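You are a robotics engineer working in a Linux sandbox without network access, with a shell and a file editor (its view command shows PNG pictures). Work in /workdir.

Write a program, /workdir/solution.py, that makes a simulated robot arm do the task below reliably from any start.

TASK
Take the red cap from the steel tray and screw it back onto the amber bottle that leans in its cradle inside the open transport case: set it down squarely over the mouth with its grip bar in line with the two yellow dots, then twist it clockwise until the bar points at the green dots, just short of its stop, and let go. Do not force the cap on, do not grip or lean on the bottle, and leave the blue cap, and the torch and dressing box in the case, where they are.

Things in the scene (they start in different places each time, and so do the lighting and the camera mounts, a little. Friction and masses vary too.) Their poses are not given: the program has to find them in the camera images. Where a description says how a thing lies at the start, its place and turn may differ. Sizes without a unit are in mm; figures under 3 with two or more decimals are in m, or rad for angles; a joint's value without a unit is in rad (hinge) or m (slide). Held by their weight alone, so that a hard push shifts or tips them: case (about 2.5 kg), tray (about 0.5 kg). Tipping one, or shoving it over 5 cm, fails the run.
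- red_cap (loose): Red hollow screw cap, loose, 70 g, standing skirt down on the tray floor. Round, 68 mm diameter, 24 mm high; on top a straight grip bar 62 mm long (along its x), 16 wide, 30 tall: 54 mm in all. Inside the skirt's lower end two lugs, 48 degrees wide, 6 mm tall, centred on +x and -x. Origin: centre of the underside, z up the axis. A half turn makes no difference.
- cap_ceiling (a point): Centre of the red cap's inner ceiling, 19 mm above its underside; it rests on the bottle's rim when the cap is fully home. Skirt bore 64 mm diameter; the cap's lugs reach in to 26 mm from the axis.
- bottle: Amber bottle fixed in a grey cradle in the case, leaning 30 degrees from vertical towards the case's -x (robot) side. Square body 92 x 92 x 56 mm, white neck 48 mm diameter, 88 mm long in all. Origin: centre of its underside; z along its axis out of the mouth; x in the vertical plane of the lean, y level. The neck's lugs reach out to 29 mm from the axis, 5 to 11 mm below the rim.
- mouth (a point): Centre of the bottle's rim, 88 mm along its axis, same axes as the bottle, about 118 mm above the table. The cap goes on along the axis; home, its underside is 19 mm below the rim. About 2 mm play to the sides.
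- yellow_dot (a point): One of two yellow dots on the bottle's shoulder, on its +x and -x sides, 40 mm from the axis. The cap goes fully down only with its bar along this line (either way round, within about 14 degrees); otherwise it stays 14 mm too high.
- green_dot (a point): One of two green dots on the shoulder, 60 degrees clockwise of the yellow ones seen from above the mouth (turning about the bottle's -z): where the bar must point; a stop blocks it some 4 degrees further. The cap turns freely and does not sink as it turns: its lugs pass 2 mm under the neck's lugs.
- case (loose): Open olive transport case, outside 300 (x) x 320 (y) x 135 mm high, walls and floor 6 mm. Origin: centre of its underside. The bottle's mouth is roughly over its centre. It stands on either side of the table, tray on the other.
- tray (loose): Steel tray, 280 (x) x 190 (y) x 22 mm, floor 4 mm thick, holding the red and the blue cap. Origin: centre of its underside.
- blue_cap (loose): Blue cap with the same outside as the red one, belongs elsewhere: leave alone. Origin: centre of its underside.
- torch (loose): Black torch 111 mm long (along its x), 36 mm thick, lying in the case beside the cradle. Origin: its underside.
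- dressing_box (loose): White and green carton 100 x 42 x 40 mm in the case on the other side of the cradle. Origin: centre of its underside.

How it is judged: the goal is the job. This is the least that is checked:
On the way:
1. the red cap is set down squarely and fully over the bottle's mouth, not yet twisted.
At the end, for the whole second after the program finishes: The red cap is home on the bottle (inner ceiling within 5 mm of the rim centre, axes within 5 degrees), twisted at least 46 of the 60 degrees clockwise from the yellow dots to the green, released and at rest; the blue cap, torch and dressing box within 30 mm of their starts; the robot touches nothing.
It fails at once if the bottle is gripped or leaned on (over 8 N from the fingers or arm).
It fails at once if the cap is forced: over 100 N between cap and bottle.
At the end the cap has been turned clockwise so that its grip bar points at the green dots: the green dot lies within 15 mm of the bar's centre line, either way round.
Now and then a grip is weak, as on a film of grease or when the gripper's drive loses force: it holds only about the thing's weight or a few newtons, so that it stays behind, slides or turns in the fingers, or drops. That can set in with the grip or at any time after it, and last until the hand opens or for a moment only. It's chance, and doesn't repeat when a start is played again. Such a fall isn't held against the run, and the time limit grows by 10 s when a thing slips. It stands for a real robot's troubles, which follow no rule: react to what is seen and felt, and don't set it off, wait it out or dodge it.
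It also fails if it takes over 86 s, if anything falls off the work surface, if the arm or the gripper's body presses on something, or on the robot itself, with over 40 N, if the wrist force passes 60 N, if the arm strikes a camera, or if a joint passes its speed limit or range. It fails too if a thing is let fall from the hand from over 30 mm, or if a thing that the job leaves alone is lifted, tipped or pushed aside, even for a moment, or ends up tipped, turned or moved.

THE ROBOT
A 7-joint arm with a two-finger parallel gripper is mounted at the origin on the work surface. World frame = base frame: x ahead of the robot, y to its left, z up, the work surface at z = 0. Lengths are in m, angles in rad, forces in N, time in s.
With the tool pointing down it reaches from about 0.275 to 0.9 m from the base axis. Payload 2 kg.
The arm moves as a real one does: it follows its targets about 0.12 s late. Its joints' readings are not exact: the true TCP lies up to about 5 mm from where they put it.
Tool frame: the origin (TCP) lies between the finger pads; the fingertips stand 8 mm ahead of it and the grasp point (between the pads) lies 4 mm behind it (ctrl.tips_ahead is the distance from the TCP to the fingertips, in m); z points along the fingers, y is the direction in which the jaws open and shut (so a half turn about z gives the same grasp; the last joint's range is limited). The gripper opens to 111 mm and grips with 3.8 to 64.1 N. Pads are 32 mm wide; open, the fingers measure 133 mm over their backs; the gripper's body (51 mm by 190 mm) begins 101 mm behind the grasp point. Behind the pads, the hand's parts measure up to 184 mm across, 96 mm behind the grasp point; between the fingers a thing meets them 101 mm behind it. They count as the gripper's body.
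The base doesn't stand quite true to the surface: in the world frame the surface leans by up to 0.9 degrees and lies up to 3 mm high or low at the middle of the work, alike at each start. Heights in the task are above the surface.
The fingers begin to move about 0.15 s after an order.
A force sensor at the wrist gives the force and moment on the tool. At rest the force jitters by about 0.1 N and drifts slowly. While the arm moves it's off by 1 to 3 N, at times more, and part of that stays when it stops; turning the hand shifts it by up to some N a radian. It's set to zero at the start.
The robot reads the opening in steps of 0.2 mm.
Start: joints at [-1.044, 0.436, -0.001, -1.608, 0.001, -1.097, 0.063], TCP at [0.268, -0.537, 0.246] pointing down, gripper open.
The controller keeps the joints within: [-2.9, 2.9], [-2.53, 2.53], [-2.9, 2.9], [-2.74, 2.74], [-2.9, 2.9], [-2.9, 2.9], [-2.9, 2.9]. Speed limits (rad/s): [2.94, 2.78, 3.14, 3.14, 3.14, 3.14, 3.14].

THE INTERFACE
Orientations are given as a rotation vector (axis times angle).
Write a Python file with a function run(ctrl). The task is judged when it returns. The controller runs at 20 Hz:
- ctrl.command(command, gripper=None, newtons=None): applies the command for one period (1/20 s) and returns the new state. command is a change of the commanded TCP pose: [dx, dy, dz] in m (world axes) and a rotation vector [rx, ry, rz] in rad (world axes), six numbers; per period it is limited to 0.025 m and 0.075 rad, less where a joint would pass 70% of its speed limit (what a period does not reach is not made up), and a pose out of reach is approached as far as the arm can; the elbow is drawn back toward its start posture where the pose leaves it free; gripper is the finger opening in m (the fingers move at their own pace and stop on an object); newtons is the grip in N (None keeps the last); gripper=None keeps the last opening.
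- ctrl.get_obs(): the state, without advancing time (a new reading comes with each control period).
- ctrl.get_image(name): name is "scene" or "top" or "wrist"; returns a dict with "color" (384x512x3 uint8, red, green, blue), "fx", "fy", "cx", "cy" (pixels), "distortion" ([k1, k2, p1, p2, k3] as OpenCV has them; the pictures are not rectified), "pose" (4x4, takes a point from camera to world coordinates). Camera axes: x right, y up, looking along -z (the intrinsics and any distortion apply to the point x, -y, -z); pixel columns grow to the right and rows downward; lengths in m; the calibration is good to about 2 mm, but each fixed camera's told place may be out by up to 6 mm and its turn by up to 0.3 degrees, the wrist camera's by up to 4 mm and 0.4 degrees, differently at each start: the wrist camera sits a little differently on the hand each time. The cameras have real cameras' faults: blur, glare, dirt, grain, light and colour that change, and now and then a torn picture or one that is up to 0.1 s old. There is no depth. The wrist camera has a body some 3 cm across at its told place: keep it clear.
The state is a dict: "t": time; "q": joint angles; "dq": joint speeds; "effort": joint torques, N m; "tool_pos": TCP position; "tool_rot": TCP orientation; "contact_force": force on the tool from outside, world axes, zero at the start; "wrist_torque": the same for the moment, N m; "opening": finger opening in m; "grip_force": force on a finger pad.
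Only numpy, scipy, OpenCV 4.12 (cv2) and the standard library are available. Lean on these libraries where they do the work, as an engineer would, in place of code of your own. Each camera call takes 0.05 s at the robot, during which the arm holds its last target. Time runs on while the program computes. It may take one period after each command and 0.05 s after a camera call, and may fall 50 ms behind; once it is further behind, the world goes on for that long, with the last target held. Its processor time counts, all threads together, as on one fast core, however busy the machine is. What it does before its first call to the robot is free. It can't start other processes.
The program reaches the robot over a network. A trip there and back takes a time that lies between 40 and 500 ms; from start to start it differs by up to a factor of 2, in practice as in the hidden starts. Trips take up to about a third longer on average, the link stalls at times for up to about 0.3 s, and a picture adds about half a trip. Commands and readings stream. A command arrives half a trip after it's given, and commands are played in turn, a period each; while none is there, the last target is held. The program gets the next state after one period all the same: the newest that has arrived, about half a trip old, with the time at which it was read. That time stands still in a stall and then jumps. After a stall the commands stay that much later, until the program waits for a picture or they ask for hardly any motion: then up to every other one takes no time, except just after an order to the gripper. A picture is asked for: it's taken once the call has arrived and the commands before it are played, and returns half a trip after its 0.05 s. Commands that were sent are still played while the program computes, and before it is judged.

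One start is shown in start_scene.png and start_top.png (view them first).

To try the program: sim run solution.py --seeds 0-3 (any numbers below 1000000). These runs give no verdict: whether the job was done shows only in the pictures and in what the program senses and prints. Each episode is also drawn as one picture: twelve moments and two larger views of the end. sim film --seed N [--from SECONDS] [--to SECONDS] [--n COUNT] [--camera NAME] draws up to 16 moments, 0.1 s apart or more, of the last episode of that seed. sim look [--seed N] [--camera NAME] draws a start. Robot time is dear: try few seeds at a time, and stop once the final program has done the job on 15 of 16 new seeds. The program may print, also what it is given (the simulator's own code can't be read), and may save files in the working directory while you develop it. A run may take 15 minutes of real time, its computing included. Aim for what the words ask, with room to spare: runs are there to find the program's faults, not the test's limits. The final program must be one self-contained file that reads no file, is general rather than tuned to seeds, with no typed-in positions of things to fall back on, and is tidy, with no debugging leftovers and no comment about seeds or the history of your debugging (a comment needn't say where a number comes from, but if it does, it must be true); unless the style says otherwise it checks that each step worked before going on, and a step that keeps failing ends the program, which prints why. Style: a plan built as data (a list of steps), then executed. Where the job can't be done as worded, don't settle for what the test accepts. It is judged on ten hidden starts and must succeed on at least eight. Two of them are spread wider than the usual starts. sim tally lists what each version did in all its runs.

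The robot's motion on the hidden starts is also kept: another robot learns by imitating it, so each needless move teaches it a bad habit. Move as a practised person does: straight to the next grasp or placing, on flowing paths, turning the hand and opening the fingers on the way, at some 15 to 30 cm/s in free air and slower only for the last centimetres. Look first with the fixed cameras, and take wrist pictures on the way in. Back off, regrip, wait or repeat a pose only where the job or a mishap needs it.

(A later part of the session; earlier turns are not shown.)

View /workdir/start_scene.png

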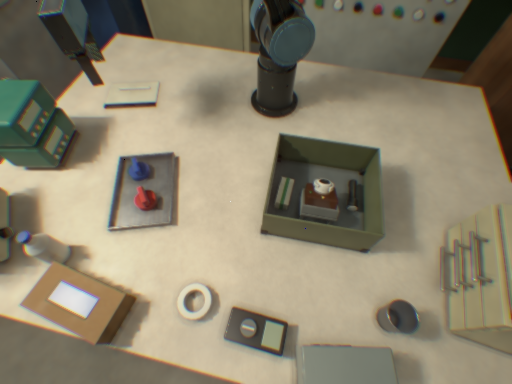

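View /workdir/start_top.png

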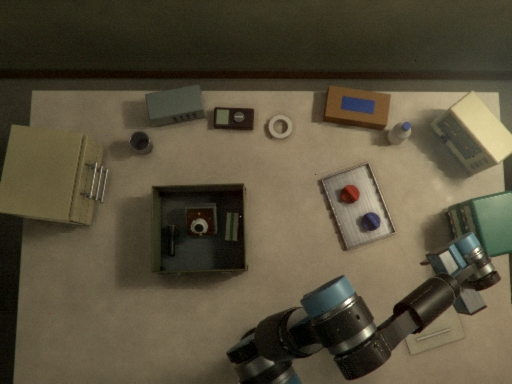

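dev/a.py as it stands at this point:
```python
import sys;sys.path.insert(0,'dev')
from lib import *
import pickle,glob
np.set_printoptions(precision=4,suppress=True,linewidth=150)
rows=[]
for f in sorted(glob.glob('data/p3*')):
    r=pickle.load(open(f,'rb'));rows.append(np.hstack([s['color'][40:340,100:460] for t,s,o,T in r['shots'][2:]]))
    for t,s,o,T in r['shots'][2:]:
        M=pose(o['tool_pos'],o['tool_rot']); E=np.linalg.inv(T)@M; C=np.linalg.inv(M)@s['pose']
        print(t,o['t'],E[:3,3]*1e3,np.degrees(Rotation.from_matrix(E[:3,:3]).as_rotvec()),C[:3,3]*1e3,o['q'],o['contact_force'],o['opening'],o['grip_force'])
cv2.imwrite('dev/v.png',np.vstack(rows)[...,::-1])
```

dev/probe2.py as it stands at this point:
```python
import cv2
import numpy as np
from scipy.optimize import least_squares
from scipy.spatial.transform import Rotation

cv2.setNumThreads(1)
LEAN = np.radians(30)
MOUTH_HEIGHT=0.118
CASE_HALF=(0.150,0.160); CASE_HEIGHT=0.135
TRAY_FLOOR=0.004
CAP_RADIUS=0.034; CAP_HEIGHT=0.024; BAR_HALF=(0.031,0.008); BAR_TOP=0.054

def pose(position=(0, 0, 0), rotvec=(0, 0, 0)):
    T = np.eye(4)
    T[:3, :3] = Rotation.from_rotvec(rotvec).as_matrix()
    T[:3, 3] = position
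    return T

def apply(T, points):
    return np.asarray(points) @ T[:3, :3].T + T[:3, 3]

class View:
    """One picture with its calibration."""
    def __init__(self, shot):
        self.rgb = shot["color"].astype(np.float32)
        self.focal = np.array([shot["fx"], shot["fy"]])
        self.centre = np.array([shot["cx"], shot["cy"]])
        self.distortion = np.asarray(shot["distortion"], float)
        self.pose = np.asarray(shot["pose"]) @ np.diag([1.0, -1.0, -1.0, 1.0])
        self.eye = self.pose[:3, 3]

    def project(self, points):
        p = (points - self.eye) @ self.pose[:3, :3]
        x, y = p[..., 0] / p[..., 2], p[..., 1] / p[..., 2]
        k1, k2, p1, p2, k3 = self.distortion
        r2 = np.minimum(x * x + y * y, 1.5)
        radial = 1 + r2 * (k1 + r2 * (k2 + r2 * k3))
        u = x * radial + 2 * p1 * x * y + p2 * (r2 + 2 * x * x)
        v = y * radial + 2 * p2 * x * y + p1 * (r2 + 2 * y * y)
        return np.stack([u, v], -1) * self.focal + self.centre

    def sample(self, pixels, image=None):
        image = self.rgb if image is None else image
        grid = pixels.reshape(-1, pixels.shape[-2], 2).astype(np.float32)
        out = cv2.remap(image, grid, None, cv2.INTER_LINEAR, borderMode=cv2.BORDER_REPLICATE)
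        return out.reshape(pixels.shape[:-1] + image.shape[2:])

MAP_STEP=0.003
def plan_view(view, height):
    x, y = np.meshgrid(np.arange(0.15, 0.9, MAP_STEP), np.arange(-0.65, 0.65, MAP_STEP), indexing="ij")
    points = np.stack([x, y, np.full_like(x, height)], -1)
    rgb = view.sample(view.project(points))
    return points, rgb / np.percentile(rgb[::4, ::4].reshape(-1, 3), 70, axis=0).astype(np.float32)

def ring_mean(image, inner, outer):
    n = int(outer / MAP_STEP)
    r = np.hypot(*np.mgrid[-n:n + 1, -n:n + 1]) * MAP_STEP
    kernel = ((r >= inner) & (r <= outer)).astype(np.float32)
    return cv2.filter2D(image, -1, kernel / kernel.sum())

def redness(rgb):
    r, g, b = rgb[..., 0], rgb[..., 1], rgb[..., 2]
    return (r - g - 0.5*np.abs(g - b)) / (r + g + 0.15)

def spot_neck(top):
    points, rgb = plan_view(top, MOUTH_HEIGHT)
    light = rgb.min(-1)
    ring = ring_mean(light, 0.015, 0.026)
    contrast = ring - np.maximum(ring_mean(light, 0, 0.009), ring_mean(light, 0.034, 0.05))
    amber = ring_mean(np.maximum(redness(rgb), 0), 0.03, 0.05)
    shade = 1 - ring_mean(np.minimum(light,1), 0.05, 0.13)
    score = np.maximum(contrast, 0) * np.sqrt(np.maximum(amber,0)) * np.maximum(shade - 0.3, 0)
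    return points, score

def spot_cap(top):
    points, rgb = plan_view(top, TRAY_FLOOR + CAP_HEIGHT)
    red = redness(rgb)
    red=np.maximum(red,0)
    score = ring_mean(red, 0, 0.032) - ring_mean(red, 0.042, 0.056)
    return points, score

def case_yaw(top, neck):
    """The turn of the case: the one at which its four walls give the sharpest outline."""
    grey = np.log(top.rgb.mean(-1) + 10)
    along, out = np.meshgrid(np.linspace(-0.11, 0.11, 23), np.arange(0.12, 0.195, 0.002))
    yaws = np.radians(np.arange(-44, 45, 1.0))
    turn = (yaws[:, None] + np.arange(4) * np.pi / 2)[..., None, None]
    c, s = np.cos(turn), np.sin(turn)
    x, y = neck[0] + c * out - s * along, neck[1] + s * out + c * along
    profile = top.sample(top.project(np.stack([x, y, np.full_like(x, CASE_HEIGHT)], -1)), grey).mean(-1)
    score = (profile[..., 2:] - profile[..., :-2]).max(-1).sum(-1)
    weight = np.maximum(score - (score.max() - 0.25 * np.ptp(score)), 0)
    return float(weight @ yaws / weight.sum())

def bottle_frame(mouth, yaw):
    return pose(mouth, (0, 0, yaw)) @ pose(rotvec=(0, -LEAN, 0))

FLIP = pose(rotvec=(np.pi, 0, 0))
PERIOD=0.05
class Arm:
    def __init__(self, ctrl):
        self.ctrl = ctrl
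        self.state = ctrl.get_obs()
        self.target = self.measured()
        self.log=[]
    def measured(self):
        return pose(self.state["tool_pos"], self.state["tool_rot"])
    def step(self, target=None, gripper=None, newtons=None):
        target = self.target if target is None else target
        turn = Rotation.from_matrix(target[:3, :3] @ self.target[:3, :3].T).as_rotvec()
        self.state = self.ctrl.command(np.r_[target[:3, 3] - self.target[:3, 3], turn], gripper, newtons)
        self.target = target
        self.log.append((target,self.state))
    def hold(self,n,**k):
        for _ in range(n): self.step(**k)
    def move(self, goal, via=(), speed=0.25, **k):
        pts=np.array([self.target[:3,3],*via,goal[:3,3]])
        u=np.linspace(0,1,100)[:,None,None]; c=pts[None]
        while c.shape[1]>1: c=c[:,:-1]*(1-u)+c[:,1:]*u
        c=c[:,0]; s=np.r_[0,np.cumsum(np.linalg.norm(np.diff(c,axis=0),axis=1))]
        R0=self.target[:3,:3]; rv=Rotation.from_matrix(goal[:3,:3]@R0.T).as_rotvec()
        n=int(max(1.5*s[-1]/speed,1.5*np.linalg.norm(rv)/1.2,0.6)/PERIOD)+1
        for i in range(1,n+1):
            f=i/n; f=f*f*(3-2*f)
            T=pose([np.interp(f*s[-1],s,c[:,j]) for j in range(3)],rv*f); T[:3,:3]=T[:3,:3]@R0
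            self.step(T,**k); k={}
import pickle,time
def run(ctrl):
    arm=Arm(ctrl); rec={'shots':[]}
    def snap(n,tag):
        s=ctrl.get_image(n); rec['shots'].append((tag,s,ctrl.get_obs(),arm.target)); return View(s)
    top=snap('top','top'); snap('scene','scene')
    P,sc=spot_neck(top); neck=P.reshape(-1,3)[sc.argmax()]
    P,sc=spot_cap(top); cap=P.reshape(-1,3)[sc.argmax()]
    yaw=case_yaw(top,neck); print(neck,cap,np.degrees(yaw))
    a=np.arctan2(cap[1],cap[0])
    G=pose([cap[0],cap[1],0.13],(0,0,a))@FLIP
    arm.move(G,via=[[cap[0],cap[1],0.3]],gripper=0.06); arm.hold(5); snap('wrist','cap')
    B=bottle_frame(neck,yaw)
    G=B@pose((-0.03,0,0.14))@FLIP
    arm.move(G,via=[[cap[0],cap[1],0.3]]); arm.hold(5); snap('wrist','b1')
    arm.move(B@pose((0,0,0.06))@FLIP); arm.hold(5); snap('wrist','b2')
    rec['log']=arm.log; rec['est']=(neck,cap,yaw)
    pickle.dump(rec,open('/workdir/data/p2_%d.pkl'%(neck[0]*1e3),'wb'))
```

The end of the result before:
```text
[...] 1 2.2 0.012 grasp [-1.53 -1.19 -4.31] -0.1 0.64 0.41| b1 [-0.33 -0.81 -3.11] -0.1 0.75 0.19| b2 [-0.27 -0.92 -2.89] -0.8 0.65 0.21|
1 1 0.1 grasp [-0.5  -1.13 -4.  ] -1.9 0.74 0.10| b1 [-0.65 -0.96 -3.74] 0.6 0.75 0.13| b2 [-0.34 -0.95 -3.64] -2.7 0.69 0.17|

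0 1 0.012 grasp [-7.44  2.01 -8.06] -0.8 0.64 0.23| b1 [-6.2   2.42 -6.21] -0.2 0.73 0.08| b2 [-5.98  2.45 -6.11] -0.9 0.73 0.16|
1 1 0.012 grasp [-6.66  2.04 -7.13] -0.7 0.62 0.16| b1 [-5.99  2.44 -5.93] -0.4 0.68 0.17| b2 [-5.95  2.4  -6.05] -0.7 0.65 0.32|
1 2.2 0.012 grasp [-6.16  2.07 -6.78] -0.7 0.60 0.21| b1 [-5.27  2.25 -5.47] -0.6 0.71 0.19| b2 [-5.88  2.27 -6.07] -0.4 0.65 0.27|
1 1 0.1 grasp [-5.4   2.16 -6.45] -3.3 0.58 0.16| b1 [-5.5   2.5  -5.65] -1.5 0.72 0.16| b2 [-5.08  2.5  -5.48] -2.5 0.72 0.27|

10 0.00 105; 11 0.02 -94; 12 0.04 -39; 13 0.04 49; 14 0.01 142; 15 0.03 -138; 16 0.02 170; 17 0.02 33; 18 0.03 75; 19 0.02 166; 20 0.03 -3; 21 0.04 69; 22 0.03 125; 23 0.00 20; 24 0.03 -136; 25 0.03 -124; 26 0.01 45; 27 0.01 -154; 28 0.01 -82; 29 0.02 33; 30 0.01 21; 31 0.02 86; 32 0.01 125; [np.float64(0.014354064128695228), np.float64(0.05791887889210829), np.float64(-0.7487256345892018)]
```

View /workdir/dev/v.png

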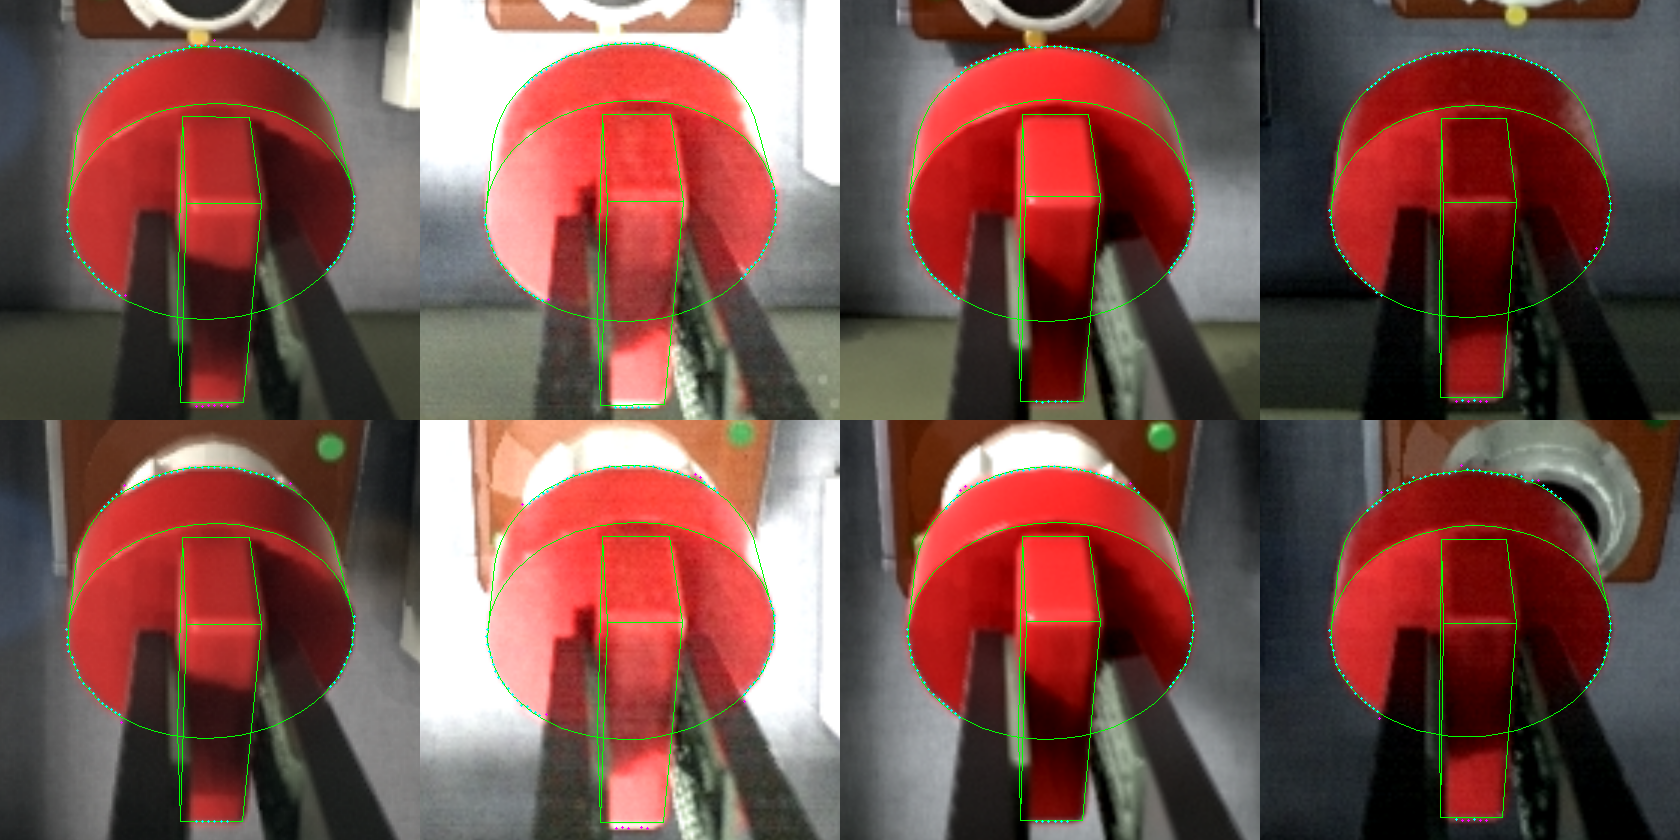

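```bash
cd /workdir; cat > solution.py <<'E'
"""Take the red cap from the tray and lock it onto the leaning bottle.

The fixed cameras find the cap and the bottle. One wrist picture refines the grasp. A second
shows the held cap and the mouth together, so that the errors of the camera's mount and of
the joints largely cancel. The cap is then set down by feel, twisted, let go and inspected.

Poses are 4x4 matrices. The "bottle" frame has the bottle's axes and its origin at the mouth.
Motions are planned for the cap's frame; `grip` is the pose of the tool in that frame.
"""
from collections import Counter, namedtuple

import cv2
import numpy as np
from scipy.ndimage import uniform_filter1d
from scipy.optimize import least_squares
from scipy.spatial.transform import Rotation

cv2.setNumThreads(1)


# ---------------------------------------------------------------- geometry

def pose(position=(0, 0, 0), rotvec=(0, 0, 0)):
    T = np.eye(4)
    T[:3, :3] = cv2.Rodrigues(np.array(rotvec, float))[0]
    T[:3, 3] = position
    return T


def lift(z):
    return pose((0, 0, z))


def spin(angle):
    return pose(rotvec=(0, 0, angle))


def apply(T, points):
    return np.asarray(points) @ T[:3, :3].T + T[:3, 3]


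def relative(frame, T):
    return np.linalg.inv(frame) @ T


def rotvec(T):
    return Rotation.from_matrix(T[:3, :3]).as_rotvec()


def circle(radius, z, n=48):
    a = np.arange(n) * 2 * np.pi / n
    return np.stack([radius * np.cos(a), radius * np.sin(a), np.full(n, z)], -1)


# ---------------------------------------------------------------- the things

CAP_RADIUS, CAP_HEIGHT = 0.034, 0.024
BAR_LENGTH, BAR_WIDTH, BAR_TOP = 0.062, 0.016, 0.054
SKIRT = np.vstack([circle(CAP_RADIUS, 0), circle(CAP_RADIUS, CAP_HEIGHT)])
BAR = np.array([[sx * BAR_LENGTH / 2, sy * BAR_WIDTH / 2, z] for z in (CAP_HEIGHT, BAR_TOP)
                for sx, sy in ((1, 1), (-1, 1), (-1, -1), (1, -1))])
BAR_FACES = [[0, 1, 5, 4], [1, 2, 6, 5], [2, 3, 7, 6], [3, 0, 4, 7], [4, 5, 6, 7]]
TRAY_FLOOR = 0.004

CASE_HALF, CASE_HEIGHT = np.array([0.150, 0.160]), 0.135
LEAN, MOUTH_HEIGHT = np.radians(30), 0.118
BORE_RADIUS, DOT_RADIUS = 0.016, 0.004
HOME = -0.019                     # the seated cap's underside, in the bottle frame
TWIST = -np.radians(60)
# The upper yellow dot and both green ones; the neck hides the lower yellow dot.
DOTS = np.array([[0.040 * np.cos(a), 0.040 * np.sin(a), -0.031] for a in (0, TWIST, TWIST + np.pi)])

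# ---------------------------------------------------------------- the way of working

PERIOD = 0.05
# The hand is pitched on the bar. Over the bottle it then stands nearly upright, which keeps
# the wrist away from its singularity, and the wrist camera sees the mouth past the cap.
GRIP = pose((0, 0, 0.043), (0, np.radians(20), 0)) @ pose(rotvec=(np.pi, 0, 0))
OPENING, GRIP_FORCE = 0.045, 20.0
HOVER = lift(0.07)                # over the cap, for the picture before the grasp
LOOKOUT = pose((-0.028, 0, 0.08))  # over the mouth, for the picture before setting down
CARRY_HEIGHT = CASE_HEIGHT + 0.055
TOUCH, BLOCKED = 3.0, 9.0         # N along the bottle's axis


class Setback(Exception):
    """A step did not work; `resume` names the step to go on from (default: the same one)."""

    def __init__(self, why, resume=None):
        super().__init__(why)
        self.resume = resume


# ---------------------------------------------------------------- seeing

class View:
    """One picture with its calibration."""

    def __init__(self, shot):
        self.rgb = shot["color"].astype(np.float32)
        self.focal = np.array([shot["fx"], shot["fy"]])
        self.centre = np.array([shot["cx"], shot["cy"]])
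        self.distortion = np.asarray(shot["distortion"], float)
        self.pose = np.asarray(shot["pose"]) @ np.diag([1.0, -1.0, -1.0, 1.0])
        self.eye = self.pose[:3, 3]

    def project(self, points):
        """Pixels of world points (as cv2.projectPoints, without the cost of its Jacobian)."""
        p = (points - self.eye) @ self.pose[:3, :3]
        x, y = p[..., 0] / p[..., 2], p[..., 1] / p[..., 2]
        k1, k2, p1, p2, k3 = self.distortion
        r2 = np.minimum(x * x + y * y, 1.5)
        radial = 1 + r2 * (k1 + r2 * (k2 + r2 * k3))
        u = x * radial + 2 * p1 * x * y + p2 * (r2 + 2 * x * x)
        v = y * radial + 2 * p2 * x * y + p1 * (r2 + 2 * y * y)
        return np.stack([u, v], -1) * self.focal + self.centre

    def sample(self, pixels, image=None):
        image = self.rgb if image is None else image
        grid = pixels.reshape(-1, pixels.shape[-2], 2).astype(np.float32)
        values = cv2.remap(image, grid, None, cv2.INTER_LINEAR, borderMode=cv2.BORDER_REPLICATE)
        return values.reshape(pixels.shape[:-1] + image.shape[2:])


class Patch:
    """A rectangle of the xy plane of a frame, as a view shows it, resampled square-on."""

    def __init__(self, view, frame, half, step):
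        x, y = np.meshgrid(*(np.arange(-h, h + step / 2, step) for h in np.broadcast_to(half, 2)),
                           indexing="ij")
        self.step, self.radius = step, np.hypot(x, y)
        self.points = apply(frame, np.stack([x, y, np.zeros_like(x)], -1))
        self.rgb = view.sample(view.project(self.points))

    def ring(self, image, inner, outer):
        """The mean of an image over a ring about each point."""
        n = int(outer / self.step)
        r = np.hypot(*np.mgrid[-n:n + 1, -n:n + 1]) * self.step
        kernel = ((r >= inner) & (r <= outer)).astype(np.float32)
        return cv2.filter2D(image, -1, kernel / kernel.sum())

    def best(self, score, within=np.inf):
        index = np.where(self.radius <= within, score, -np.inf).argmax()
        return self.points.reshape(-1, 3)[index], score.flat[index]


def redness(rgb):
    """High on the cap, lower on amber and cardboard, near zero on grey; for colours in 0..1."""
    r, g, b = cv2.split(rgb)
    return np.maximum(r - g - 0.5 * np.abs(g - b), 0) / (r + g + 0.15)


def darkest_channel(rgb):
    r, g, b = cv2.split(rgb)
    return np.minimum(np.minimum(r, g), b)


def work_area(view, height):
    """The arm's reach in front of it, at a height, with colours relative to the table's."""
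    patch = Patch(view, pose((0.52, 0, height)), (0.36, 0.62), 0.004)
    patch.rgb /= np.percentile(patch.rgb[::4, ::4].reshape(-1, 3), 70, axis=0).astype(np.float32)
    return patch


def spot_mouth(top):
    """The mouth: a white ring, dark inside, on amber, in the shade of the case."""
    area = work_area(top, MOUTH_HEIGHT)
    light = darkest_channel(area.rgb)
    white = area.ring(light, 0.015, 0.026) - np.maximum(area.ring(light, 0, 0.009),
                                                        area.ring(light, 0.034, 0.050))
    amber = area.ring(redness(area.rgb), 0.030, 0.050)
    shade = 0.7 - area.ring(np.minimum(light, 1), 0.05, 0.13)
    return area.best(np.maximum(white, 0) * np.sqrt(np.maximum(amber, 0)) * np.maximum(shade, 0))


def case_yaw(top, centre):
    """The turn of the case: the one at which its four walls give the sharpest outline."""
    along, out = np.meshgrid(np.linspace(-0.11, 0.11, 16), np.arange(0.12, 0.195, 0.002))
    yaws = np.radians(np.arange(-44, 45))
    side = (yaws[:, None] + np.arange(4) * np.pi / 2)[..., None, None]
    x = centre[0] + np.cos(side) * out - np.sin(side) * along
    y = centre[1] + np.sin(side) * out + np.cos(side) * along
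    pixels = top.project(np.stack([x, y, np.full_like(x, CASE_HEIGHT)], -1))
    grey = np.log(cv2.cvtColor(top.rgb, cv2.COLOR_RGB2GRAY) + 10)
    profile = top.sample(pixels, grey).mean(-1)
    score = (profile[..., 2:] - profile[..., :-2]).max(-1).sum(-1)
    return np.average(yaws, weights=np.maximum(score - score.max() + 0.25 * np.ptp(score), 0))


def spot_cap(patch, rgb, mouth):
    """The foot of the reddest cap-sized disc in a patch, the amber bottle left out."""
    red = redness(rgb)
    score = patch.ring(red, 0, 0.032) - patch.ring(red, 0.042, 0.056)
    score[np.linalg.norm(patch.points[..., :2] - mouth[:2], axis=-1) < 0.065] = 0
    point, strength = patch.best(score)
    return np.r_[point[:2], TRAY_FLOOR], strength


def cap_faces(view, cap):
    """The visible faces of a cap seen from above its top, as pixel polygons, back to front."""
    skirt, bar = (view.project(apply(cap, solid)).astype(np.float32) for solid in (SKIRT, BAR))
    faces = [cv2.convexHull(skirt)[:, 0], skirt[len(skirt) // 2:]]
    return faces + [bar[f] for f in BAR_FACES if cv2.contourArea(bar[f], True) < 0]


def cap_misfits(view, caps, size=80):
    """How badly each pose, slid onto the red blob, explains its outline and its shading."""
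    corners = view.project(apply(caps[0], np.vstack([SKIRT, BAR])))
    centre, zoom = (corners.max(0) + corners.min(0)) / 2, size / (1.7 * np.ptp(corners, axis=0).max())
    grid = np.stack(np.meshgrid(np.arange(size), np.arange(size)), -1)
    rgb = view.sample(centre + (grid - size / 2) / zoom)
    red = redness(rgb / 255)
    low, high = np.percentile(red, (40, 92))
    count, labels, stats, centroids = cv2.connectedComponentsWithStats(np.uint8(red > (low + high) / 2))
    if count < 2 or stats[1:, cv2.CC_STAT_AREA].max() < 0.04 * size ** 2:
        return np.zeros(len(caps))
    blob = 1 + stats[1:, cv2.CC_STAT_AREA].argmax()
    mask = np.uint8(labels == blob)
    cover = np.clip(2 * (red - low) / (high - low) - 0.5, 0, 1) * cv2.dilate(mask, None)
    core = cv2.erode(mask, None) > 0
    shade = rgb[..., 0][core]

    def paint(faces, shift):
        image = np.zeros((size, size), np.uint8)
        for i, face in enumerate(faces):
            cv2.fillConvexPoly(image, np.int32((face + shift) * 16), i + 1, shift=4)
        return image

    misfits = []
    for cap in caps:
        faces = [(face - centre) * zoom + size / 2 for face in cap_faces(view, cap)]
        m = cv2.moments(paint(faces, 0), True)
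        image = paint(faces, centroids[blob] - np.array([m["m10"], m["m01"]]) / m["m00"])
        face = image[core]
        tones = np.bincount(face, shade) / np.maximum(np.bincount(face), 1)
        misfits.append(np.log(np.var(shade - tones[face]) + 1) + np.log(np.sum((cover - (image > 0)) ** 2)))
    return np.array(misfits)


def turned_to_match(views, cap):
    """The standing cap, turned by up to a quarter turn so that its bar fits the views."""
    caps = [cap @ spin(a) for a in np.radians(np.arange(-90, 90, 7.5))]
    return caps[sum(cap_misfits(view, caps) for view in views).argmin()]


def find_edges(view, image, pixels, normals, reach):
    """The places where an image falls most steeply along the normals, and the falls' sizes."""
    offsets = np.arange(-reach - 2, reach + 2.01, 0.5)
    profile = view.sample(pixels[:, None] + offsets[:, None] * normals[:, None], image)
    fall = profile[:, :-2] - profile[:, 2:]
    window = fall[:, 3:-3].argmax(1)[:, None] + np.arange(7)
    fall = np.take_along_axis(fall, window, 1)
    weight = np.maximum(fall - 0.3 * fall[:, 3:4], 1e-6)
    shift = np.average(offsets[1:-1][window], axis=1, weights=weight)
    return pixels + shift[:, None] * normals, fall.sum(1) / 2


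def fit_pose(guess, spread, misses, scale, start=np.zeros(6)):
    """The offset from a guess, in units of `spread`, that robustly minimises misses(pose)."""
    def residuals(x):
        m = misses(offset_pose(guess, spread, x)) / scale
        return np.r_[np.sign(m) * np.sqrt(np.log1p(m * m)), x]
    return least_squares(residuals, start, method="lm", xtol=1e-3, ftol=1e-3, max_nfev=100).x


def offset_pose(guess, spread, x):
    return guess @ pose(*np.reshape(x * spread, (2, 3)))


def cap_outline(view, cap):
    """Points of the cap (own frame) on its outline in a view, with outward pixel normals.

    The skirt's flanks are left out: seen at a grazing angle, they mirror their surroundings.
    """
    hulls = []
    for solid in (SKIRT, BAR):
        pixels = view.project(apply(cap, solid)).astype(np.float32)
        order = cv2.convexHull(pixels, returnPoints=False)[:, 0]
        hulls.append((solid[order], pixels[order]))
    points, normals = [], []
    for (corners, pixels), (_, other) in zip(hulls, hulls[::-1]):
        for i in range(len(corners)):
            side = pixels[i] - pixels[i - 1]
            length = np.hypot(*side)
            count = int(length / 2.5) + 1
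            for f in (np.arange(count) + 0.5) / count:
                if cv2.pointPolygonTest(other, (pixels[i - 1] + f * side).tolist(), True) < -1.5:
                    points.append(corners[i - 1] + f * (corners[i] - corners[i - 1]))
                    normals.append([side[1] / length, -side[0] / length])
    points, normals = np.array(points), np.array(normals)
    sight = apply(np.linalg.inv(cap), view.eye) - points
    facing = (sight[:, :2] * points[:, :2]).sum(1) / np.linalg.norm(sight, axis=1) / CAP_RADIUS
    keep = (points[:, 2] > CAP_HEIGHT - 1e-6) | (facing > 0.3)
    return points[keep], normals[keep]


def fit_cap(view, guess, spread, reaches, held=False):
    """The cap's pose from its outline, and the share of that outline which the picture bears out."""
    red = view.rgb[..., 0] - view.rgb[..., 1]
    x, cap = np.zeros(6), guess
    for reach in reaches:
        points, normals = cap_outline(view, cap)
        if held:
            clear = (points[:, 2] < CAP_HEIGHT + 1e-6) | (np.abs(points[:, 1]) < 0.005)
            points, normals = points[clear], normals[clear]
        edges, size = find_edges(view, red, view.project(apply(cap, points)), normals, reach)
        seen = size > max(0.3 * np.percentile(size, 75), 8)
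        if seen.sum() < 15:
            return guess, 0.0
        points, normals, edges = points[seen], normals[seen], edges[seen]

        def misses(T):
            return ((view.project(apply(T, points)) - edges) * normals).sum(1)

        x = fit_pose(guess, spread, misses, reach / 4, x)
        cap = offset_pose(guess, spread, x)
    return cap, np.sum(np.abs(misses(cap)) < 1) / len(seen)


def disc_centre(view, image, frame, radius, reach):
    """The pixel of the centre of a bright disc that lies about a frame's origin, and its roughness."""
    for _ in range(2):
        centre = view.project(frame[:3, 3])
        pixels = view.project(apply(frame, circle(radius, 0, 32)))
        tangents = np.roll(pixels, 1, 0) - np.roll(pixels, -1, 0)
        normals = tangents[:, ::-1] * [1, -1] / np.linalg.norm(tangents, axis=1)[:, None]
        normals *= np.sign(normals[0] @ (pixels[0] - centre))
        edges, _ = find_edges(view, image, pixels, normals, reach)
        # Unknowns: the shift in the disc's plane, and a growth all round, as glare causes.
        slopes = (view.project(apply(frame, np.eye(3)[:2] * 1e-3)) - centre).T
        model, gaps = np.c_[normals @ slopes, np.ones(len(normals))], ((edges - pixels) * normals).sum(1)
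        weight = np.ones(len(gaps))
        for _ in range(5):
            x = np.linalg.lstsq(model * weight[:, None], gaps * weight, rcond=None)[0]
            weight = 1 / np.hypot(1, (model @ x - gaps) / 0.2)
        frame = frame @ pose((x[0] * 1e-3, x[1] * 1e-3, 0))
    return view.project(frame[:3, 3]), np.median(np.abs(model @ x - gaps))


def find_dot(view, frame):
    """The pixel of the yellow or green dot near a frame's origin, and its roughness."""
    patch = Patch(view, frame, 0.014, 0.0005)
    tint = patch.rgb @ np.float32([-0.5, 1, -0.5])
    point, _ = patch.best(patch.ring(tint, 0, 0.003) - patch.ring(tint, 0.0048, 0.0065), 0.007)
    green = np.ascontiguousarray(view.rgb[..., 1])
    return disc_centre(view, green, pose(point, rotvec(frame)), DOT_RADIUS, 1.5)


def fit_bottle(view, guess):
    """The bottle's pose from its dark bore and its dots, or None if they do not agree."""
    patch = Patch(view, guess, 0.055, 0.001)
    light = darkest_channel(patch.rgb)
    point, _ = patch.best(patch.ring(light, 0.018, 0.023) - patch.ring(light, 0, 0.014), 0.033)
    guess = pose(point, rotvec(guess))
    found = [disc_centre(view, -cv2.cvtColor(view.rgb, cv2.COLOR_RGB2GRAY), guess, BORE_RADIUS, 3)]
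    found += [find_dot(view, guess @ pose(dot)) for dot in DOTS]
    pixels, roughness = map(np.array, zip(*found))
    marks = np.vstack([np.zeros(3), DOTS])

    def misses(T):
        return (view.project(apply(T, marks)) - pixels).ravel()

    spread = np.array([0.01, 0.01, 0.01, 0.012, 0.012, 0.05])
    bottle = offset_pose(guess, spread, fit_pose(guess, spread, misses, 1.0))
    bottle = offset_pose(guess, spread, fit_pose(guess, spread, misses, 0.2,
                                                 np.r_[relative(guess, bottle)[:3, 3], rotvec(relative(guess, bottle))] / spread))
    print("  bottle", np.abs(misses(bottle)).max().round(2), roughness.round(2))
    return bottle if np.abs(misses(bottle)).max() < 1.0 and roughness.max() < 0.6 else None


# ---------------------------------------------------------------- moving

def rounded_path(corners, radius, count=300):
    """Evenly spaced points along a polyline with rounded corners, and its length."""
    corners = np.asarray(corners, float)
    u = np.linspace(0, 1, 60)[:, None]
    pieces = [corners[:1]]
    for i in range(1, len(corners) - 1):
        ends = []
        for j in (i - 1, i + 1):
            leg = corners[j] - corners[i]
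            share = 1.0 if j in (0, len(corners) - 1) else 0.5
            ends.append(corners[i] + leg * min(share, radius / (np.linalg.norm(leg) + 1e-9)))
        pieces.append((1 - u) ** 2 * ends[0] + 2 * u * (1 - u) * corners[i] + u ** 2 * ends[1])
    points = np.vstack(pieces + [corners[-1:]])
    run_up = np.r_[0, np.cumsum(np.linalg.norm(np.diff(points, axis=0), axis=1))]
    even = np.linspace(0, run_up[-1], count)
    return np.stack([np.interp(even, run_up, axis) for axis in points.T], -1), run_up[-1]


def trajectory(start, goal, via=(), radius=0.1, speed=0.28, slow=(), turning=(0, 1)):
    """Positions and turns (rotation vectors from the start), a row per period, of a smooth move.

    `slow` lists (distance, speed) limits for the last stretch; `turning` is the part of the
    way over which the orientation changes.
    """
    points, length = rounded_path([start[:3, 3], *via, goal[:3, 3]], radius)
    turn = rotvec(goal @ np.linalg.inv(start))
    angle = np.linalg.norm(turn)
    u, du = np.linspace(0, 1, len(points), retstep=True)
    part = np.clip((u - turning[0]) / (turning[1] - turning[0]), 0, 1)
    turned = 0.5 * part + 0.5 * part * part * (3 - 2 * part)
    limit = np.full_like(u, speed)
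    for distance, last_speed in slow:
        limit[(1 - u) * length < distance] = last_speed
    bend = np.linalg.norm(np.gradient(np.gradient(points, du, axis=0), du, axis=0), axis=1)
    rate = 1 / np.max([length / limit + 0.01, angle * np.gradient(turned, du) / 1.1, np.sqrt(bend / 0.8)], 0)
    gain = 2 * du / max(length / 0.7, angle / 4.0, 0.005)
    rate[[0, -1]] = 0
    for i in range(1, len(u)):
        rate[i] = min(rate[i], np.sqrt(rate[i - 1] ** 2 + gain))
    for i in range(len(u) - 2, -1, -1):
        rate[i] = min(rate[i], np.sqrt(rate[i + 1] ** 2 + gain))
    times = np.r_[0, np.cumsum(2 * du / (rate[1:] + rate[:-1]))]
    ticks = np.arange(-1, times[-1] / PERIOD + 3) * PERIOD
    progress = uniform_filter1d(np.interp(ticks, times, u), 5, mode="nearest")
    rows = np.c_[points, turned[:, None] * turn]
    return np.stack([np.interp(progress, u, column) for column in rows.T], -1)


class Arm:
    """Streams poses to the robot and keeps track of its target."""

    def __init__(self, ctrl):
        self.ctrl = ctrl
        self.state = ctrl.get_obs()
        self.target = self.tool()
        self.grip = GRIP

    def tool(self):
        return pose(self.state["tool_pos"], self.state["tool_rot"])

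    def cap(self):
        """Where the held cap is, by the newest reading."""
        return self.tool() @ np.linalg.inv(self.grip)

    def aim(self):
        """Where the held cap has been told to go."""
        return self.target @ np.linalg.inv(self.grip)

    def step(self, target, gripper=None):
        change = np.r_[target[:3, 3] - self.target[:3, 3], rotvec(target @ np.linalg.inv(self.target))]
        self.state = self.ctrl.command(change, gripper, GRIP_FORCE)
        self.target = target

    def hold(self, seconds, until=lambda: False, gripper=None):
        """Stand still for a time, or until a condition is met; says whether it was."""
        for _ in range(round(seconds / PERIOD)):
            self.step(self.target, gripper)
            gripper = None
            if until():
                return True
        return False

    def move(self, goal, until=lambda: False, gripper=None, **path):
        """Take the cap's frame to a goal; brakes and returns True if the condition is met first."""
        start = self.aim()
        rows = trajectory(start, goal, **path)
        index, pace, stopped = 0.0, 1.0, False
        while index < len(rows) - 1 and pace > 0:
            index = min(index + pace, len(rows) - 1)
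            row = np.array([np.interp(index, np.arange(len(rows)), column) for column in rows.T])
            before = self.target
            self.step(pose(row[:3], row[3:]) @ pose(rotvec=rotvec(start)) @ self.grip, gripper)
            gripper = None
            stopped = stopped or until()
            if stopped:
                speed = np.linalg.norm(self.target[:3, 3] - before[:3, 3]) / PERIOD
                pace *= 1 - 0.05 / max(speed, 0.05)
        return stopped

    def look(self, camera):
        if camera == "wrist":
            self.hold(0.2)
        view = View(self.ctrl.get_image(camera))
        self.state = self.ctrl.get_obs()
        return view

    def holding(self):
        return abs(self.state["opening"] - BAR_WIDTH) < 0.004


# ---------------------------------------------------------------- the steps

class Job:
    """The arm and what is known of the scene."""

    def __init__(self, ctrl):
        self.arm = Arm(ctrl)
        self.cap = self.case = self.bottle = self.force = None


def survey(job):
    top, scene = job.arm.look("top"), job.arm.look("scene")
    mouth, strength = spot_mouth(top)
    print("  mouth", mouth, strength)
    if strength < 0.008:
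        raise Setback("the top camera does not show the bottle's mouth")
    job.case = pose(mouth, (0, 0, case_yaw(top, mouth)))
    job.bottle = job.case @ pose(rotvec=(0, -LEAN, 0))
    area = work_area(top, TRAY_FLOOR + CAP_HEIGHT)
    foot, strength = spot_cap(area, area.rgb, mouth)
    print("  cap", foot, strength)
    if strength < 0.1:
        raise Setback("the top camera does not show the red cap")
    job.cap = turned_to_match([top, scene], pose(foot, (0, 0, np.arctan2(foot[1], foot[0]))))


def reach(job):
    goal = job.cap @ HOVER
    job.arm.move(goal, gripper=OPENING, via=[np.r_[goal[:2, 3], CARRY_HEIGHT]], radius=0.2, turning=(0, 0.85))


def sight_cap(job):
    view = job.arm.look("wrist")
    patch = Patch(view, job.cap @ lift(CAP_HEIGHT), 0.09, 0.003)
    foot, strength = spot_cap(patch, patch.rgb / 255, job.bottle[:3, 3])
    guess = turned_to_match([view], pose(foot, rotvec(job.cap)))
    cap, share = fit_cap(view, guess, np.array([0.01, 0.01, 0.006, 0.003, 0.003, 0.15]), (12, 6, 3, 2))
    print("  sight", strength, share, relative(job.cap, cap)[:3, 3] * 1e3, np.degrees(rotvec(relative(job.cap, cap))))
    if share < 0.45:
        raise Setback("the wrist camera does not show the cap standing below the hand")
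    job.cap = pose(np.r_[cap[:2, 3], (cap[2, 3] + TRAY_FLOOR) / 2], (0, 0, rotvec(cap)[2]))


def grasp(job):
    arm = job.arm
    arm.move(job.cap, via=[apply(job.cap, (0, 0, 0.03))], radius=0.03, speed=0.15, slow=[(0.015, 0.06)], turning=(0, 0.6))
    arm.hold(2.0, gripper=0.0, until=lambda: arm.state["grip_force"] > GRIP_FORCE / 2)
    if not arm.holding():
        raise Setback("the fingers did not close on the bar")


def carry(job):
    arm = job.arm
    if arm.move(job.bottle @ LOOKOUT, until=lambda: not arm.holding(),
                via=[np.r_[job.cap[:2, 3], CARRY_HEIGHT + 0.01]], turning=(0.15, 0.95)):
        raise Setback("the cap left the fingers")


def sight_mouth(job):
    arm = job.arm
    view = arm.look("wrist")
    cap, share = fit_cap(view, arm.cap(), np.array([0.006, 0.003, 0.006, 0.008, 0.012, 0.008]), (10, 5, 2, 1.5), held=True)
    bottle = fit_bottle(view, job.bottle)
    print("  held", share, relative(arm.cap(), cap)[:3, 3] * 1e3, np.degrees(rotvec(relative(arm.cap(), cap))))
    if share < 0.5:
        raise Setback("the wrist camera does not show the cap in the fingers")
    if bottle is None:
        raise Setback("the wrist camera does not show the mouth and its dots")
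    print("  bottle", relative(job.bottle, bottle)[:3, 3] * 1e3, np.degrees(rotvec(relative(job.bottle, bottle))))
    job.bottle, arm.grip = bottle, relative(cap, arm.tool())


def seat(job):
    arm = job.arm
    rest = arm.state["contact_force"]

    def depth():
        return relative(job.bottle, arm.cap())[2, 3]

    def push():
        return (arm.state["contact_force"] - rest) @ job.bottle[:3, 2]

    def felt():
        return push() > (TOUCH if depth() < HOME + 0.005 else BLOCKED)

    touched = arm.move(job.bottle @ lift(HOME - 0.004), until=felt, via=[apply(job.bottle, (0, 0, 0.035))], radius=0.025,
                       speed=0.12, slow=[(0.031, 0.02), (0.007, 0.01)], turning=(0, 0.5)) or arm.hold(0.8, until=felt)
    print("  seat", touched, depth(), push())
    if not touched or depth() > HOME + 0.005:
        raise Setback("the cap did not go home")
    job.cap = job.bottle @ lift(depth())


def twist(job):
    arm = job.arm
    job.cap = job.cap @ spin(TWIST)
    arm.move(job.cap, turning=(0, 1))
    arm.hold(1.0)


def release(job):
    arm = job.arm
    arm.hold(2.0, gripper=OPENING, until=lambda: arm.state["opening"] > 0.03)
    arm.move(job.cap @ lift(0.07), speed=0.15)


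def inspect(job):
    view = job.arm.look("wrist")
    cap, share = fit_cap(view, job.cap, np.array([0.004, 0.004, 0.004, 0.01, 0.01, 0.15]), (8, 4, 2))
    print("  end", share, relative(job.bottle, cap)[:3, 3] * 1e3, np.degrees(rotvec(relative(job.bottle, cap))))


Step = namedtuple("Step", "name action tries")
PLAN = [
    Step("survey", survey, 3),
    Step("reach", reach, 1),
    Step("sight cap", sight_cap, 2),
    Step("grasp", grasp, 1),
    Step("carry", carry, 1),
    Step("sight mouth", sight_mouth, 2),
    Step("seat", seat, 1),
    Step("twist", twist, 1),
    Step("release", release, 1),
    Step("inspect", inspect, 1),
]


def run(ctrl):
    job, names, failures, index = Job(ctrl), [step.name for step in PLAN], Counter(), 0
    while index < len(PLAN):
        step = PLAN[index]
        try:
            step.action(job)
            index += 1
        except Setback as setback:
            failures[step.name] += 1
            print(f"{step.name}: {setback}")
            if failures[step.name] >= step.tries:
                print(f"Giving up: '{step.name}' keeps failing.")
                return
            index = names.index(setback.resume or step.name)
    print("The cap is on the bottle, its bar at the green dots.")
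E
cat > dev/wrap.py <<'E'

# ---- development recorder
import pickle as _p, time as _t, traceback as _tb
np.set_printoptions(precision=2,suppress=True,linewidth=170)
_run=run
class _Rec:
    def __init__(s,c): s.c=c; s.log=[]; s.shots=[]; s.step=''; s.tips_ahead=c.tips_ahead; s.job=None; s.n=0; s.info=[]
    def get_obs(s): return s.c.get_obs()
    def command(s,a,g=None,n=None):
        s.n+=1
        if 'inject' in globals(): a,g,n=inject(s,a,g,n)
        o=s.c.command(a,g,n); s.log.append((s.step,s.job.arm.target,o)); return o
    def get_image(s,n):
        im=s.c.get_image(n); s.shots.append((s.step,n,im,s.c.get_obs(),s.job.cap,s.job.bottle,s.job.arm.grip)); return im
def run(ctrl):
    r=_Rec(ctrl); times=[]
    def w(st):
        def f(job):
            r.step=st.name; r.job=job; r.n=0; times.append('%s@%.1f'%(st.name,ctrl.get_obs()['t']))
            if 'before' in globals(): before(st.name,job)
            try: st.action(job)
            finally: r.info.append((st.name,job.cap,job.bottle,job.arm.grip))
        return st._replace(action=f)
    PLAN[:]=[w(s) for s in PLAN]
    try: _run(r)
    except Exception: _tb.print_exc(); print(_tb.format_exc())
    name='/workdir/data/%s_%03d_%d.pkl'%(TAG,r.shots[0][2]['pose'][0,3]*1e5%1000,_t.time()%1000)
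    print(*times,'end@%.1f'%ctrl.get_obs()['t'],name[14:])
    _p.dump(dict(log=r.log,shots=r.shots,info=r.info),open(name,'wb'))
E
cat > dev/go.sh <<'E'
#!/bin/bash
# usage: go.sh tag seeds [extra.py]
cd /workdir; (cat solution.py dev/wrap.py; echo "TAG='$1'"; [ -n "$3" ] && cat $3) > dev/run_$1.py; sim run dev/run_$1.py --seeds $2
E
chmod +x dev/go.sh; dev/go.sh a 0-3
```

```text
seed 0: ran (17.32 s, 1.22 s of it while the program computed)
  peaks (forces smoothed over 0.04 s; joint_speed as a share of its limit): {'wrist_N': 6.8, 'joint_speed': 0.46}
  printed:
      mouth [0.5  0.22 0.12] 0.039566398
      cap [ 0.61 -0.23  0.  ] 0.5493139
      sight 0.34664798 0.9310344827586207 [-11.98  -4.93  -2.65] [-0.12  0.05 -3.01]
      bottle 0.13 [0.09 0.17 0.14 0.14]
      held 0.7843137254901961 [ 3.   -1.22  2.16] [ 0.67 -0.21  0.03]
      bottle [-2.6  -1.56  5.78] [ 0.12 -0.2  -0.67]
      seat False -0.022681872103453266 1.0668237723476455
    seat: the cap did not go home
    Giving up: 'seat' keeps failing.
    survey@0.0 reach@2.3 sight cap@5.2 grasp@6.2 carry@7.9 sight mouth@10.9 seat@12.0 end@15.6 a_904_37.pkl
seed 1: stopped at 9.12 s: the force at the wrist passed 60 N (9.12 s, 1.13 s of it while the program computed)
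  peaks (forces smoothed over 0.04 s; joint_speed as a share of its limit): {'wrist_N': 61.24, 'joint_speed': 0.23}
  printed:
      mouth [ 0.54 -0.17  0.12] 0.056780484
      cap [0.44 0.3  0.  ] 0.44291592
      sight 0.29432562 0.4375 [ 9.66 -5.98 -7.19] [-0.03 -0.   84.62]
    sight cap: the wrist camera does not show the cap standing below the hand
      sight 0.29481643 0.5774647887323944 [ 9.74 -6.24 -7.65] [-0.03  0.01 57.1 ]
seed 2: ran (15.12 s, 1.42 s of it while the program computed)
  peaks (forces smoothed over 0.04 s; joint_speed as a share of its limit): {'wrist_N': 7.2, 'joint_speed': 0.28}
  printed:
      mouth [0.47 0.09 0.12] 0.122493215
      cap [ 0.58 -0.25  0.  ] 0.5774275
      sight 0.38096592 0.7325581395348837 [ -3.85 -10.76  -4.19] [-0.08  0.05  3.71]
      bottle 0.08 [0.07 0.13 0.14 0.14]
      held 0.78 [-0.43 -2.17 -1.41] [-0.17 -0.07 -0.01]
      bottle [-7.91 -3.62  6.49] [-0.06 -0.41 -0.65]
      seat False -0.02224856238529664 0.9733358378134268
    seat: the cap did not go home
    Giving up: 'seat' keeps failing.
    survey@0.0 reach@2.0 sight cap@4.4 grasp@5.0 carry@6.6 sight mouth@9.2 seat@9.9 end@13.6 a_265_37.pkl
seed 3: ran (16.99 s, 1.19 s of it while the program computed)
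  peaks (forces smoothed over 0.04 s; joint_speed as a share of its limit): {'wrist_N': 5.65, 'joint_speed': 0.22}
  printed:
      mouth [ 0.5  -0.25  0.12] 0.10266049
      cap [0.64 0.16 0.  ] 0.39853463
      sight 0.5089064 0.891566265060241 [ 4.59 -5.11 -4.33] [-0.09  0.05 -2.15]
      bottle 0.1 [0.09 0.14 0.12 0.15]
      held 0.7524752475247525 [ 2.16 -0.22 -1.48] [-0.35  0.36  0.02]
      bottle [-1.99 -0.9   7.42] [-0.44 -0.5  -0.59]
      seat False -0.02298116059244701 -0.4048604873394873
    seat: the cap did not go home
    Giving up: 'seat' keeps failing.
    survey@0.0 reach@2.0 sight cap@5.7 grasp@6.4 carry@8.1 sight mouth@10.9 seat@11.8 end@15.3 a_567_41.pkl
seed 0 drawn, picture: /workdir/pics/film_20_0.png
seed 1 drawn, picture: /workdir/pics/film_20_1.png
seed 2 drawn, picture: /workdir/pics/film_20_2.png
seed 3 drawn, picture: /workdir/pics/film_20_3.png
4 run
```

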